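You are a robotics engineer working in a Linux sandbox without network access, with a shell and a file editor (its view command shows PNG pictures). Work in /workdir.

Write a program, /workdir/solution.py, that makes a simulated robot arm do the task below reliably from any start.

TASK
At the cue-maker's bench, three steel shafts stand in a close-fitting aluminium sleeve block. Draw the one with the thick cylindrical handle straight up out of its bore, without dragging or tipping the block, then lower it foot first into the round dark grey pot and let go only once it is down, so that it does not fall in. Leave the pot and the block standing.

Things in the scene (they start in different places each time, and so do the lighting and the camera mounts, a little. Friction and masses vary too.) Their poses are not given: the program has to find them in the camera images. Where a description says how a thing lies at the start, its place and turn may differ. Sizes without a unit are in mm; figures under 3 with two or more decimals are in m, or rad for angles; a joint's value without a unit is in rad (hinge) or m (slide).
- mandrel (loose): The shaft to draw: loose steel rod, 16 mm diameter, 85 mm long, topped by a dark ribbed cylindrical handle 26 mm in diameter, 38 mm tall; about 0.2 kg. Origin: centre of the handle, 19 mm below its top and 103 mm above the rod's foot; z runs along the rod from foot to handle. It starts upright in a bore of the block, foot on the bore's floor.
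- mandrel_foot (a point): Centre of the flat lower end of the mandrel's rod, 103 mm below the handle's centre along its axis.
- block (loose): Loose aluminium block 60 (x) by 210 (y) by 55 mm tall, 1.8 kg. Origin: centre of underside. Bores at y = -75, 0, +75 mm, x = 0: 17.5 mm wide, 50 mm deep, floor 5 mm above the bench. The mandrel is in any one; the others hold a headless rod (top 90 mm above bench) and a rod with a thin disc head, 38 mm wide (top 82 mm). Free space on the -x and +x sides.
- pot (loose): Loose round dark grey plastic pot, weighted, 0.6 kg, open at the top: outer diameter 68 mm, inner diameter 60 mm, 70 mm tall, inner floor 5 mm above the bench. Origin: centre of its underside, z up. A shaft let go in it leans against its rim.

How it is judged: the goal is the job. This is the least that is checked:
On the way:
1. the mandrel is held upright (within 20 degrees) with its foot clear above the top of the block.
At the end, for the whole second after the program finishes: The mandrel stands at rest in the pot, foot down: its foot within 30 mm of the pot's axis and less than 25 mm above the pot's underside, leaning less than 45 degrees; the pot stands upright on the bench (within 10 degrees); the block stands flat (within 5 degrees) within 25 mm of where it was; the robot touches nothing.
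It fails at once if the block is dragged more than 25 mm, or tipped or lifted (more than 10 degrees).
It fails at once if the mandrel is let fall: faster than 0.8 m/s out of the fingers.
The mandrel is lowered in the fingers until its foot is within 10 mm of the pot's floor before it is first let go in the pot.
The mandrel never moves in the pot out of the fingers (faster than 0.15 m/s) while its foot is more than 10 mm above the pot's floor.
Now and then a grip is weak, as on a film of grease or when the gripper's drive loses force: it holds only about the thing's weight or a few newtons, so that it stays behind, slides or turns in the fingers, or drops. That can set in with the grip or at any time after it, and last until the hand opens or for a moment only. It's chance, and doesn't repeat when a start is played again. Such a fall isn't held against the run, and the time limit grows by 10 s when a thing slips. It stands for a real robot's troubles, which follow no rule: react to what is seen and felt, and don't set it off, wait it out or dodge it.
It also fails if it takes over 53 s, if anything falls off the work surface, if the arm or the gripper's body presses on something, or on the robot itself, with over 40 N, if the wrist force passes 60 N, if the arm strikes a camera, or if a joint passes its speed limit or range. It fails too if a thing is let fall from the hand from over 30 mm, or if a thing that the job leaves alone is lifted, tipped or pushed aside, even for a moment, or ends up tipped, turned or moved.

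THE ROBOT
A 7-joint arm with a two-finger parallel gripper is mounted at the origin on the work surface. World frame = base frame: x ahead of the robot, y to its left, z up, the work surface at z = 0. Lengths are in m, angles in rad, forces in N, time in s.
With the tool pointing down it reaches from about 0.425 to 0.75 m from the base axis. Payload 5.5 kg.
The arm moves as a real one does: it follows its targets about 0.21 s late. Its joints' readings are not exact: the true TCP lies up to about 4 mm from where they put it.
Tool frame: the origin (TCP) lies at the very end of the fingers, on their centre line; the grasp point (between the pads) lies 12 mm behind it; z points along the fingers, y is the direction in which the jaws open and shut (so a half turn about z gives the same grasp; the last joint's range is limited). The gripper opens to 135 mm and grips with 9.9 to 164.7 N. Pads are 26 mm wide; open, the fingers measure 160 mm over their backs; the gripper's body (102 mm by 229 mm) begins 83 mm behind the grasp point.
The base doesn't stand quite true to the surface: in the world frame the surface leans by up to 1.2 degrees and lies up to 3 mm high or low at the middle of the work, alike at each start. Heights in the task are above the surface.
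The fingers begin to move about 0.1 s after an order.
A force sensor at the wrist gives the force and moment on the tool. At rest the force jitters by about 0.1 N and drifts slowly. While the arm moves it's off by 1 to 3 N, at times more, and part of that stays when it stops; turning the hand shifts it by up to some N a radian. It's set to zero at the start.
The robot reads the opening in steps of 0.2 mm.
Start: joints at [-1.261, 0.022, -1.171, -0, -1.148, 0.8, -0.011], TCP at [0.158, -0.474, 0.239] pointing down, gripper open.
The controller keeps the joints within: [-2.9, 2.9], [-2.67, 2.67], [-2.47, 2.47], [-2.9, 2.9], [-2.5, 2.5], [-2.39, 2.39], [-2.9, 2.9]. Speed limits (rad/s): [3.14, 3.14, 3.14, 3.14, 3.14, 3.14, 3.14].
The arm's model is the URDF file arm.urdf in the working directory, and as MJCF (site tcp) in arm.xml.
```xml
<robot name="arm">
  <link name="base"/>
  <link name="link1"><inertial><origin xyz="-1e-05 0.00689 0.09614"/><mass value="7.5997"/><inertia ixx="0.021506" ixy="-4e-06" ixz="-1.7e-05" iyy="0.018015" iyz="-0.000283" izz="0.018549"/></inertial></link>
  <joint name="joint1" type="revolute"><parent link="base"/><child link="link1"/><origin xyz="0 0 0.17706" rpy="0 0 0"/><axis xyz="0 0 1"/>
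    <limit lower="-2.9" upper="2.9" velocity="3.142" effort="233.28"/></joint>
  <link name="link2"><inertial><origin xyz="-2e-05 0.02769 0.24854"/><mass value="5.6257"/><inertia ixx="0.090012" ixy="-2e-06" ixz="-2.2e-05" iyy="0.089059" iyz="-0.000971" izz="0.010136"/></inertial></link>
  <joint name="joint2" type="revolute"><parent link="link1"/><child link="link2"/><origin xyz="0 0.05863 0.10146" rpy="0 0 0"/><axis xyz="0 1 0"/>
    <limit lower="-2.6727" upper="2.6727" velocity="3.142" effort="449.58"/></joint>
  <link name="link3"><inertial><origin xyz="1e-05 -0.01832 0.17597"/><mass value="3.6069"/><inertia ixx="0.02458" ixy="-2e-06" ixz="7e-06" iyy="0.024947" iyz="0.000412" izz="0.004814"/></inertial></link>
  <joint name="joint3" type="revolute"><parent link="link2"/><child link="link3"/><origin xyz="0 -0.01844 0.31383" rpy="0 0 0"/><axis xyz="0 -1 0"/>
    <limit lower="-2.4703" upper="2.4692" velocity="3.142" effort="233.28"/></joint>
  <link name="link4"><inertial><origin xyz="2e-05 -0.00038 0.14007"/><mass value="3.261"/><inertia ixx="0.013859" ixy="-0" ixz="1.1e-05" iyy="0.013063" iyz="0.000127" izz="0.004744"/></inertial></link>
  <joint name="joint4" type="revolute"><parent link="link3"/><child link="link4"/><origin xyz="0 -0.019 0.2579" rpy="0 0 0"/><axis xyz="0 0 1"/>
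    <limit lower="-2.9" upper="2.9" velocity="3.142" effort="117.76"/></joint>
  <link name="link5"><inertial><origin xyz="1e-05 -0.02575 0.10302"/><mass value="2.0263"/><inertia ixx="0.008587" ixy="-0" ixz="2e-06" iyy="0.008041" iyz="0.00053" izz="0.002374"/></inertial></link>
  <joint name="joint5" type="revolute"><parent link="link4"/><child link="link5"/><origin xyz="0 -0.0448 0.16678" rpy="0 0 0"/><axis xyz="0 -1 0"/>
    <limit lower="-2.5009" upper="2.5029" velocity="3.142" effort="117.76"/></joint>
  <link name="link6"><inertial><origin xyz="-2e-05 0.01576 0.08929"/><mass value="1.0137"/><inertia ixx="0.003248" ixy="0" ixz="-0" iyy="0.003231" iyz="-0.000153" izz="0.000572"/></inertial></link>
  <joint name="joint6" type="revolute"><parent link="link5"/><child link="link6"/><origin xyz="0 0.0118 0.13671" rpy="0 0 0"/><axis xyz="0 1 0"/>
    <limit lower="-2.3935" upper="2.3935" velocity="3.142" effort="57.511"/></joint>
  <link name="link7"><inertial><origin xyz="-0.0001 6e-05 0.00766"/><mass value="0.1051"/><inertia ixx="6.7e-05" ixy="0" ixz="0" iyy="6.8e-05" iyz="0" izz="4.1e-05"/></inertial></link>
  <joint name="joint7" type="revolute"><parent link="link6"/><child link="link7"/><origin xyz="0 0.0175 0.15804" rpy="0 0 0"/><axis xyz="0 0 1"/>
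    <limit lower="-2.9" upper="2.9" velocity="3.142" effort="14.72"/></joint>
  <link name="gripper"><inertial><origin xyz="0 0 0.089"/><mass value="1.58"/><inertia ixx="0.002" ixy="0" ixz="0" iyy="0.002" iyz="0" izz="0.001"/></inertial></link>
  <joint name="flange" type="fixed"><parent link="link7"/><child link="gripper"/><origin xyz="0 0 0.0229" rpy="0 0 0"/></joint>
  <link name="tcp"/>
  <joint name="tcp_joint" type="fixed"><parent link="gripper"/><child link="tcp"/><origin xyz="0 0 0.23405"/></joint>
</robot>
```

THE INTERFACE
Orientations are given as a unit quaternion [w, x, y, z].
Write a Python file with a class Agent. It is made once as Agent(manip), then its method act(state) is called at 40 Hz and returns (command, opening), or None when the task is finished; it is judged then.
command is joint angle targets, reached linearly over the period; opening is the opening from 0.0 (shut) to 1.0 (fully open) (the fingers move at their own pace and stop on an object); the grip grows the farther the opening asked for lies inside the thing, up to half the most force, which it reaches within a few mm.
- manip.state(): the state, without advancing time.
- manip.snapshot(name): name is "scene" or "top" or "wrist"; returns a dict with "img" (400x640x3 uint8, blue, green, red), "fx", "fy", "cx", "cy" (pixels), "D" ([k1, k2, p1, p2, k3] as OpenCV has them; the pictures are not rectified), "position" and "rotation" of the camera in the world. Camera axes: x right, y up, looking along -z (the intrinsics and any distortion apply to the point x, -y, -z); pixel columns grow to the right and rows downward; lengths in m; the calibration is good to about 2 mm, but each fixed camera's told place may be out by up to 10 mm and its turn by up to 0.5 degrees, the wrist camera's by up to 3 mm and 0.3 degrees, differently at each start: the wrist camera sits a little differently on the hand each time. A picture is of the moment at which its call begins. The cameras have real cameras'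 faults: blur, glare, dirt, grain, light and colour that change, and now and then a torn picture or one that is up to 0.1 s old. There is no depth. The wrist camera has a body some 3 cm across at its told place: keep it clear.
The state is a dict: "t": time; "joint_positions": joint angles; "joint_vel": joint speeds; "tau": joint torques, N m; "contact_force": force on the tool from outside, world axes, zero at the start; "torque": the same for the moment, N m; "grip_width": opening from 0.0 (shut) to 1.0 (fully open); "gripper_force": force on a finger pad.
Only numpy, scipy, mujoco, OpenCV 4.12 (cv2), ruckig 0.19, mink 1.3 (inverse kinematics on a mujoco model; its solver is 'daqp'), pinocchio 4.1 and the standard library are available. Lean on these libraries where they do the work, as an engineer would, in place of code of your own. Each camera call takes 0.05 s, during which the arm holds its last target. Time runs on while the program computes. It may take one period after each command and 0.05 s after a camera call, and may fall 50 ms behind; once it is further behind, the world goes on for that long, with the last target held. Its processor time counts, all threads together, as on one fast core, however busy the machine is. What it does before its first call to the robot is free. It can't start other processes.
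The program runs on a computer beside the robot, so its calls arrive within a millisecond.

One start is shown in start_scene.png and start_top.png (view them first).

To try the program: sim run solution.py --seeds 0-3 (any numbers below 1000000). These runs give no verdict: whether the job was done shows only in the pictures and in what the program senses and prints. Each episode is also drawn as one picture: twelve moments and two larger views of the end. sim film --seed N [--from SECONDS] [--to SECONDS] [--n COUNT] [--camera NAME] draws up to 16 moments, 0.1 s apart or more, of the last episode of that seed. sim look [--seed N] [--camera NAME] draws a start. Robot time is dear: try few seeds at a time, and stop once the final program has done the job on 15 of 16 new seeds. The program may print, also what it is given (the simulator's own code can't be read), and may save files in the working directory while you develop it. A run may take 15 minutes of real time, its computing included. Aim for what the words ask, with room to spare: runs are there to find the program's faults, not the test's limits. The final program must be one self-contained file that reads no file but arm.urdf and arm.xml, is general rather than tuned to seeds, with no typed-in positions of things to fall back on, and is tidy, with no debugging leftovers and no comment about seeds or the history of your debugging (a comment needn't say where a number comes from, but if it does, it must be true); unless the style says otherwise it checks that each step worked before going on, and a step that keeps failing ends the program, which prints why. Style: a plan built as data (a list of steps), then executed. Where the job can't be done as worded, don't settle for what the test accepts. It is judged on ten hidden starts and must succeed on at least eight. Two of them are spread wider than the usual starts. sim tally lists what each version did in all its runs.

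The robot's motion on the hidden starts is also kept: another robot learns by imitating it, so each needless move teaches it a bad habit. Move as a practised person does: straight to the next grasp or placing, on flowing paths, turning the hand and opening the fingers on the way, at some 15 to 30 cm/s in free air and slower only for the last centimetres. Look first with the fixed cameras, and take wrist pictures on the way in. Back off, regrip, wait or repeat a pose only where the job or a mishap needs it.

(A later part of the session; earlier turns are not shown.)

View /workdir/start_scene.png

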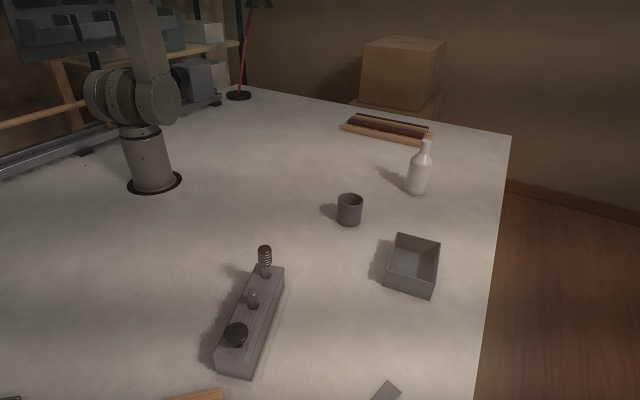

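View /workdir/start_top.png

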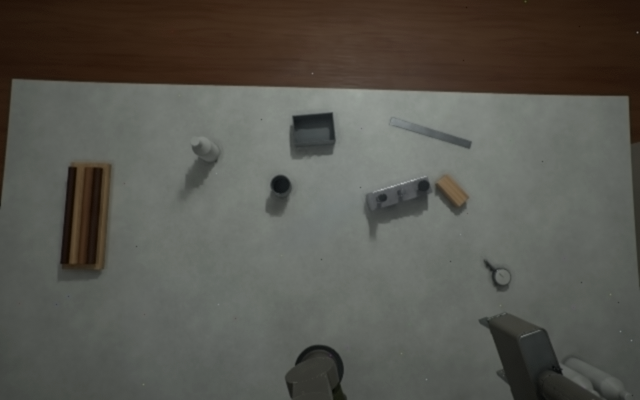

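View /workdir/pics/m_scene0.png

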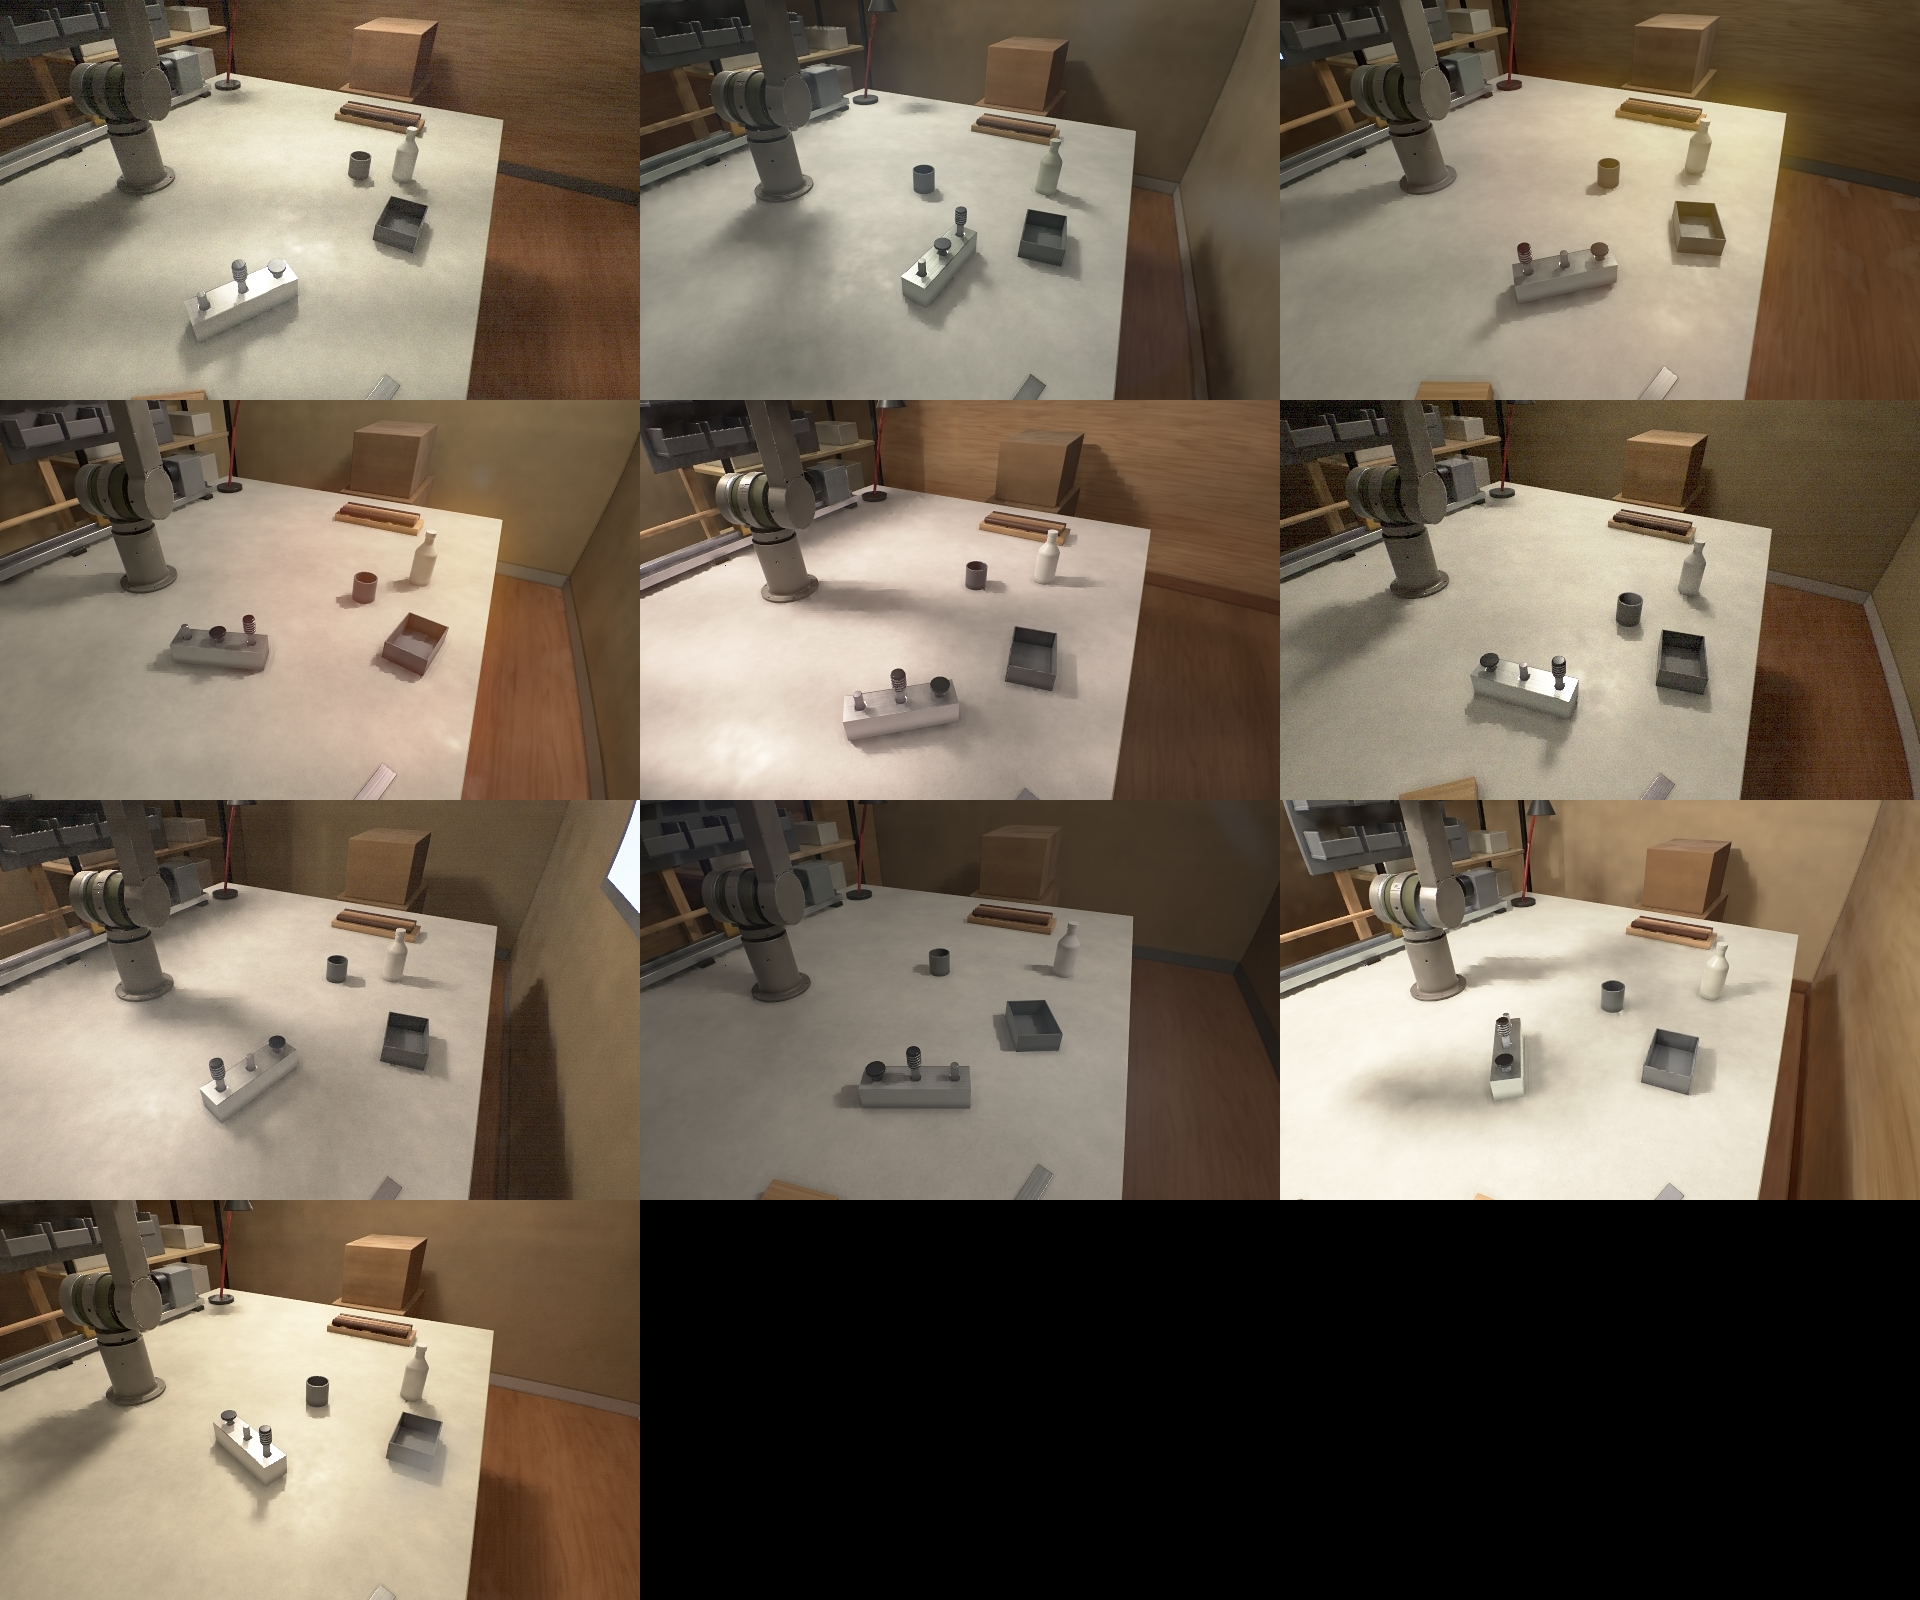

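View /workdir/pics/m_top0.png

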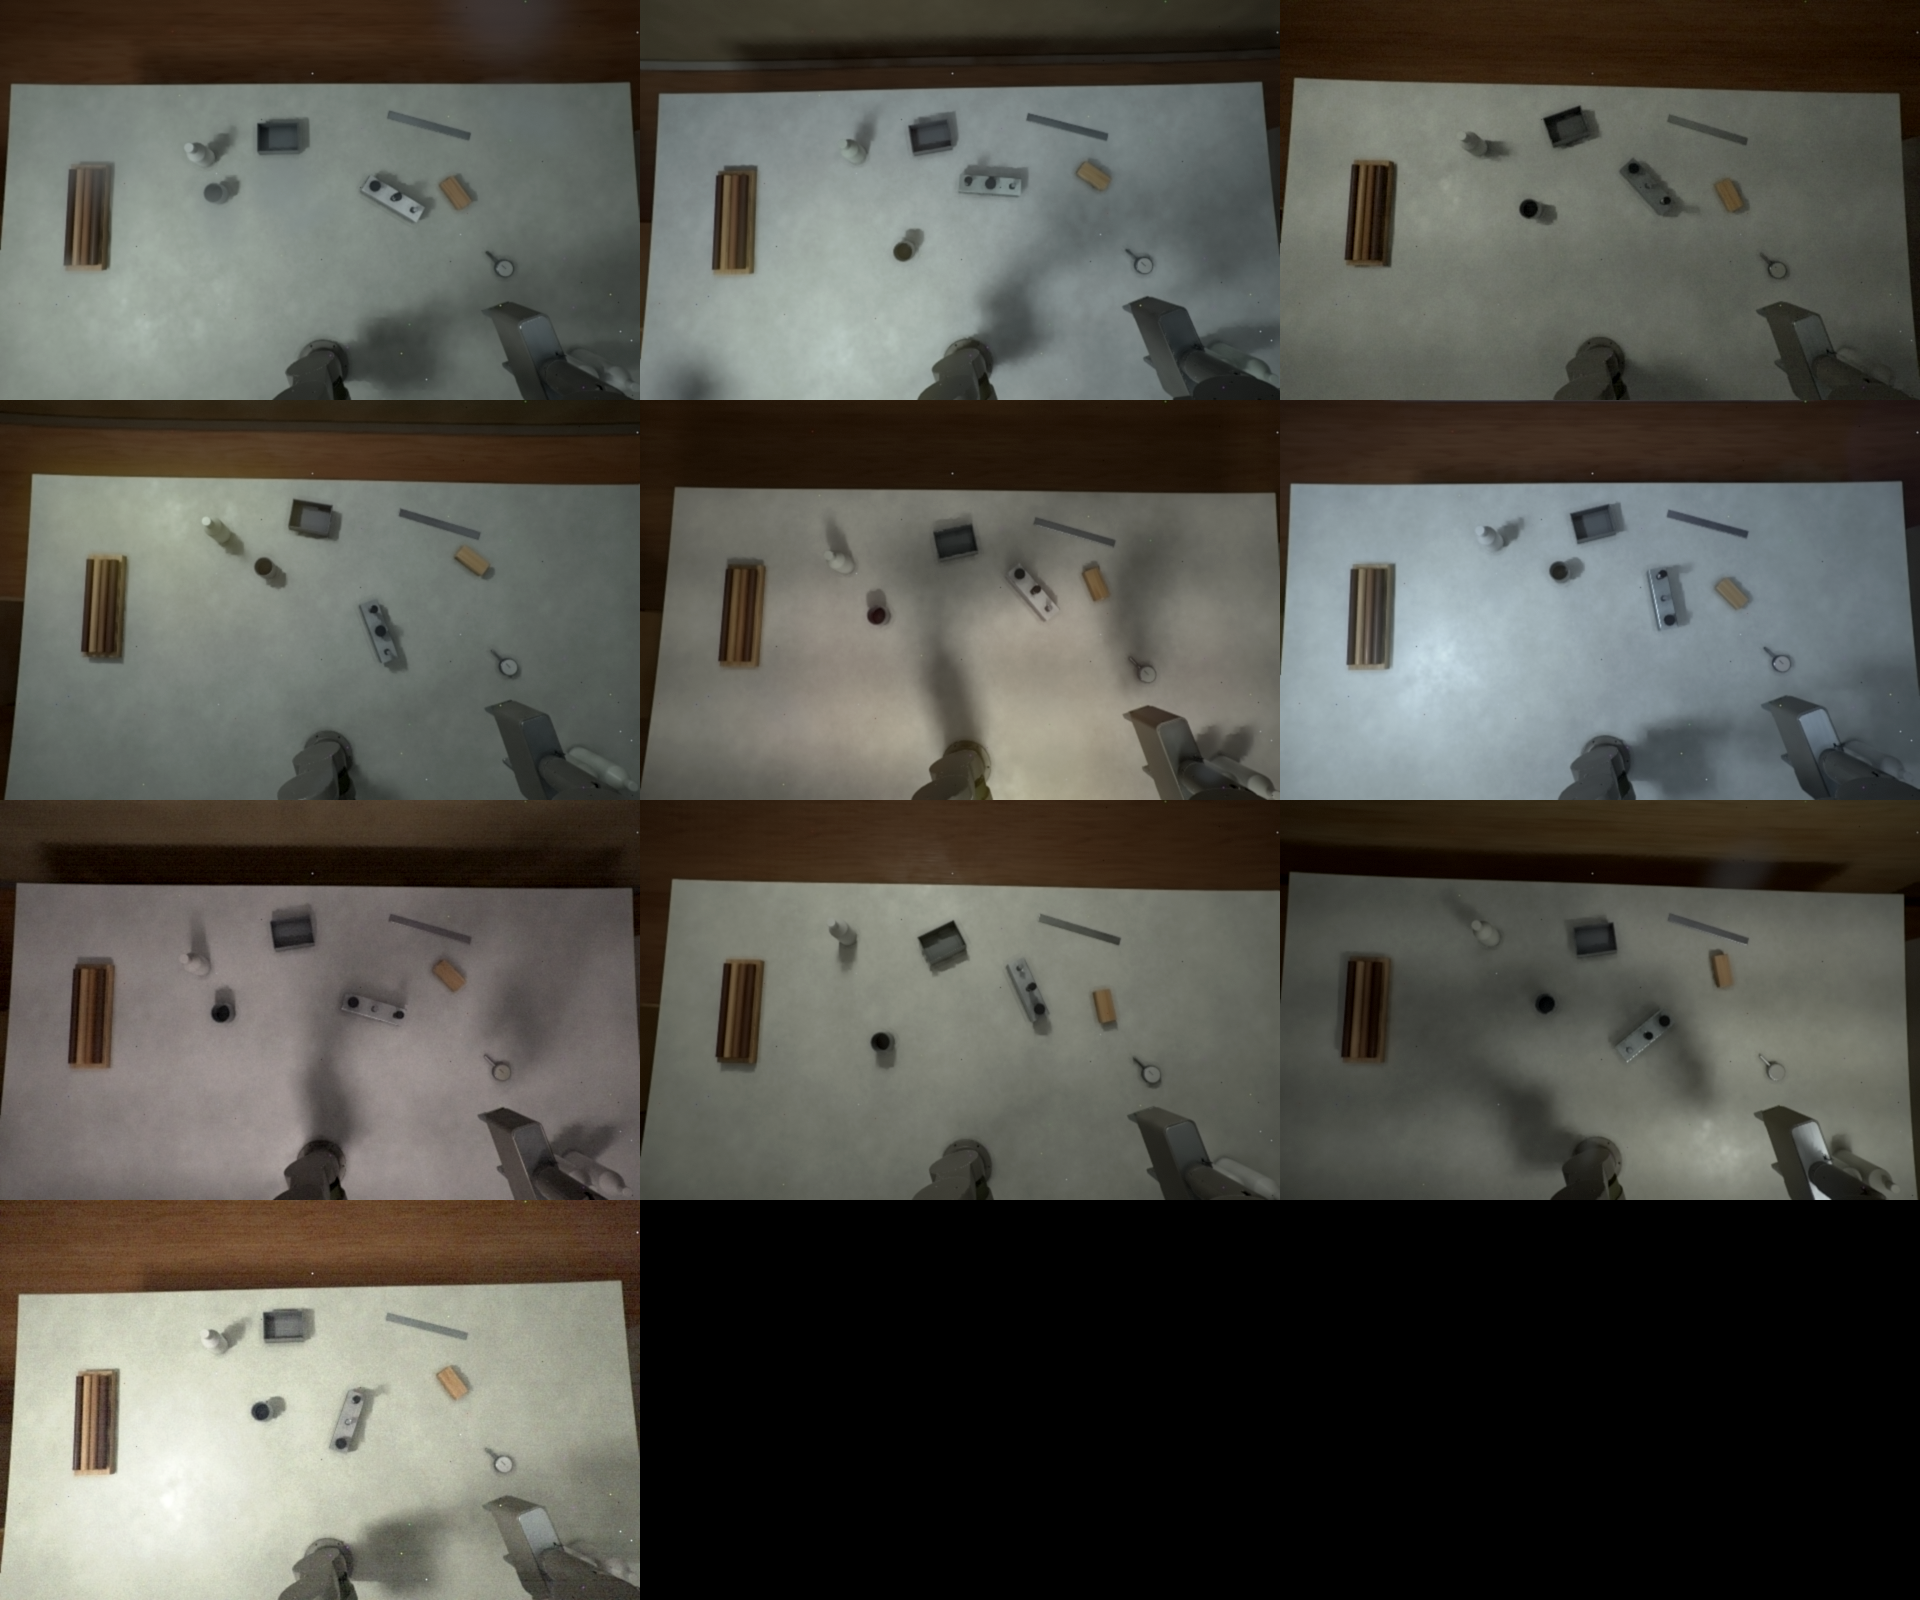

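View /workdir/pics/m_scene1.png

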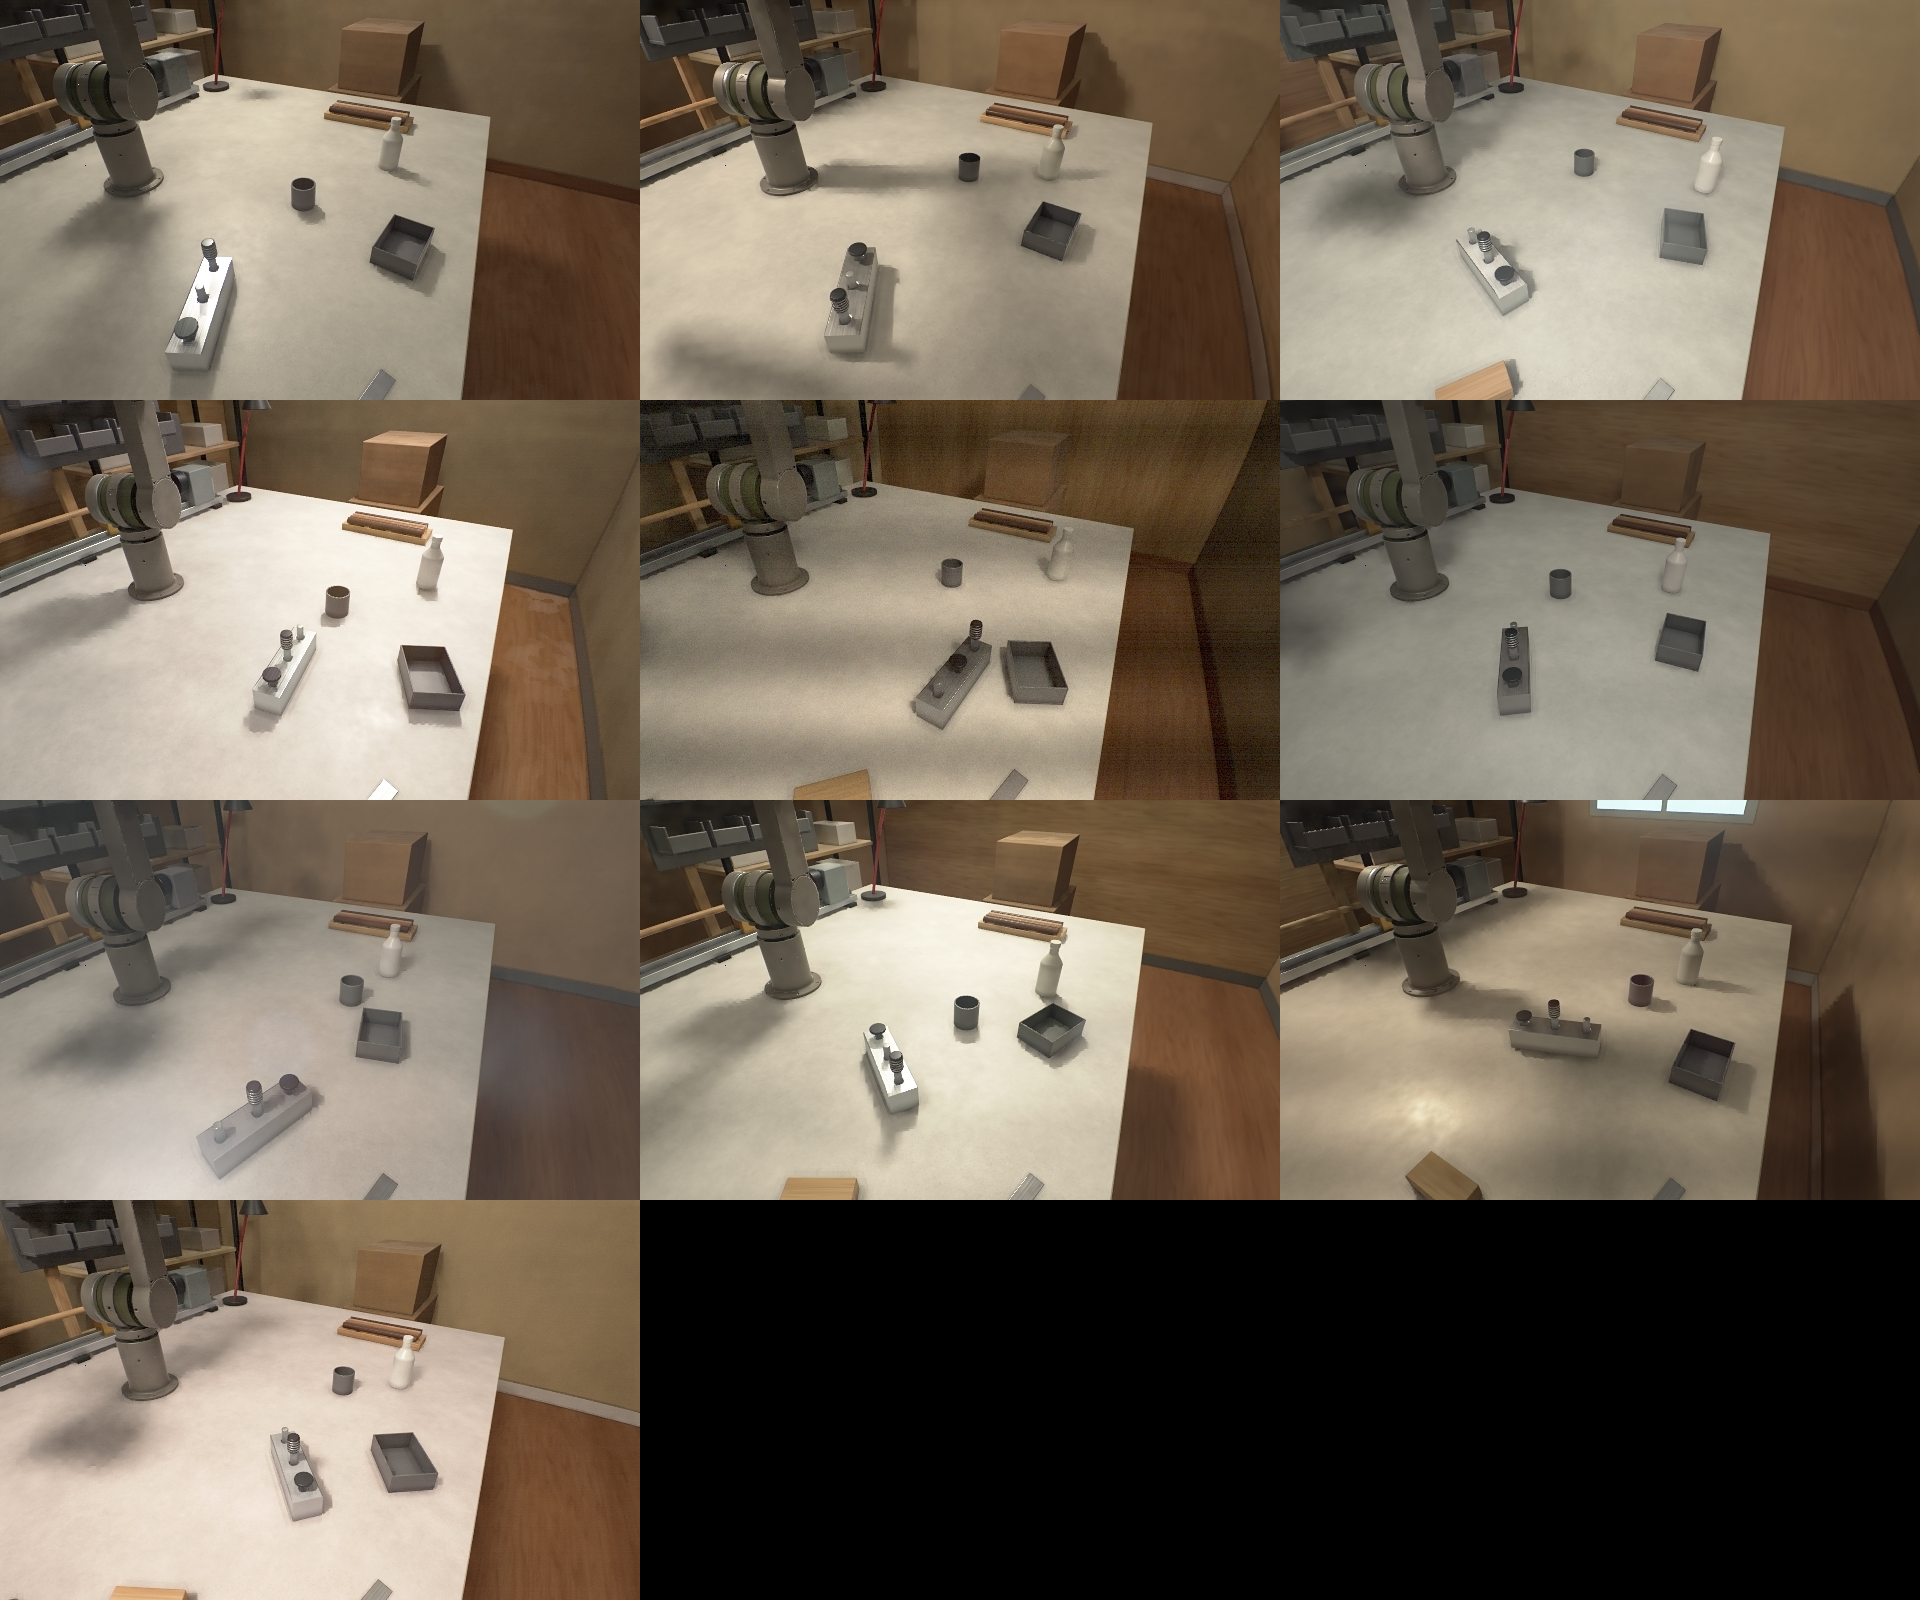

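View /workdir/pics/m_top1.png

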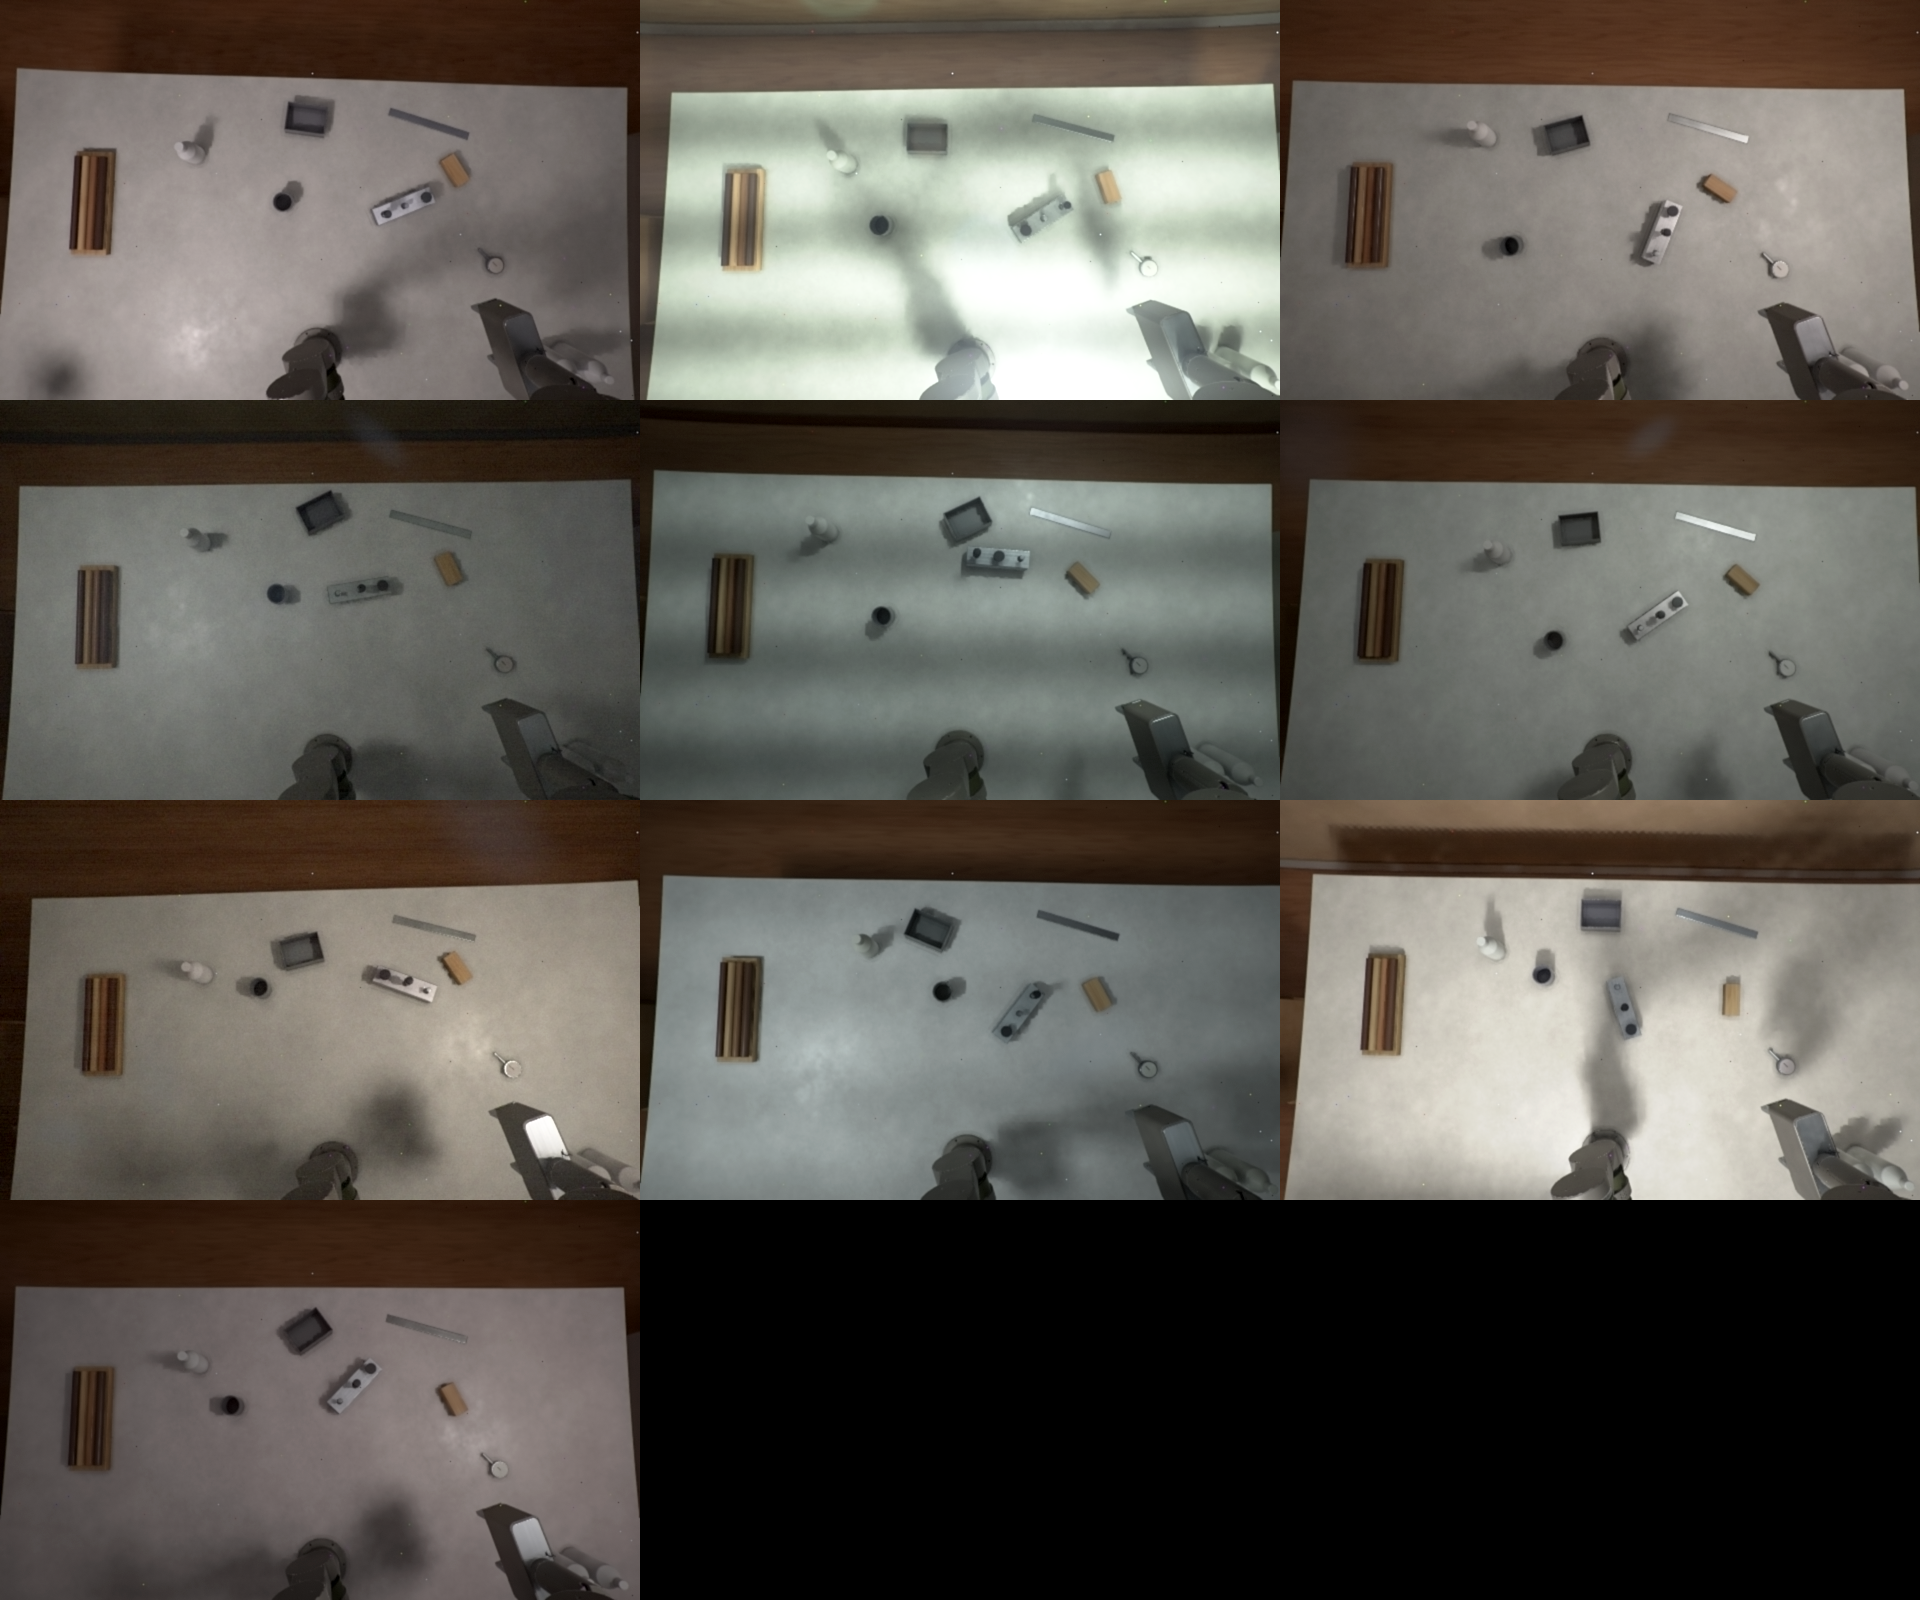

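```bash
cd /workdir; python3 - <<'E'
import pickle,cv2,numpy as np
D=[pickle.load(open(f'data/s{i}.pkl','rb')) for i in range(20)]
ims=[cv2.resize(d['wrist'][0]['img'][215:315,160:480],None,fx=3,fy=3,interpolation=cv2.INTER_CUBIC) for d in D[:10]]
cv2.imwrite('pics/a.png',np.vstack([np.hstack(ims[i*2:i*2+2]) for i in range(5)]))
c=[(0,240,290),(2,285,270),(4,260,300),(16,255,310),(14,315,270),(8,225,255)]
ims=[cv2.resize(D[i]['scene'][0]['img'][y-60:y+60,x-80:x+80],None,fx=4,fy=4,interpolation=cv2.INTER_CUBIC) for i,x,y in c]
cv2.imwrite('pics/b.png',np.vstack([np.hstack(ims[i*3:i*3+3]) for i in range(2)]))
E
```

View /workdir/pics/a.png

View /workdir/pics/b.png

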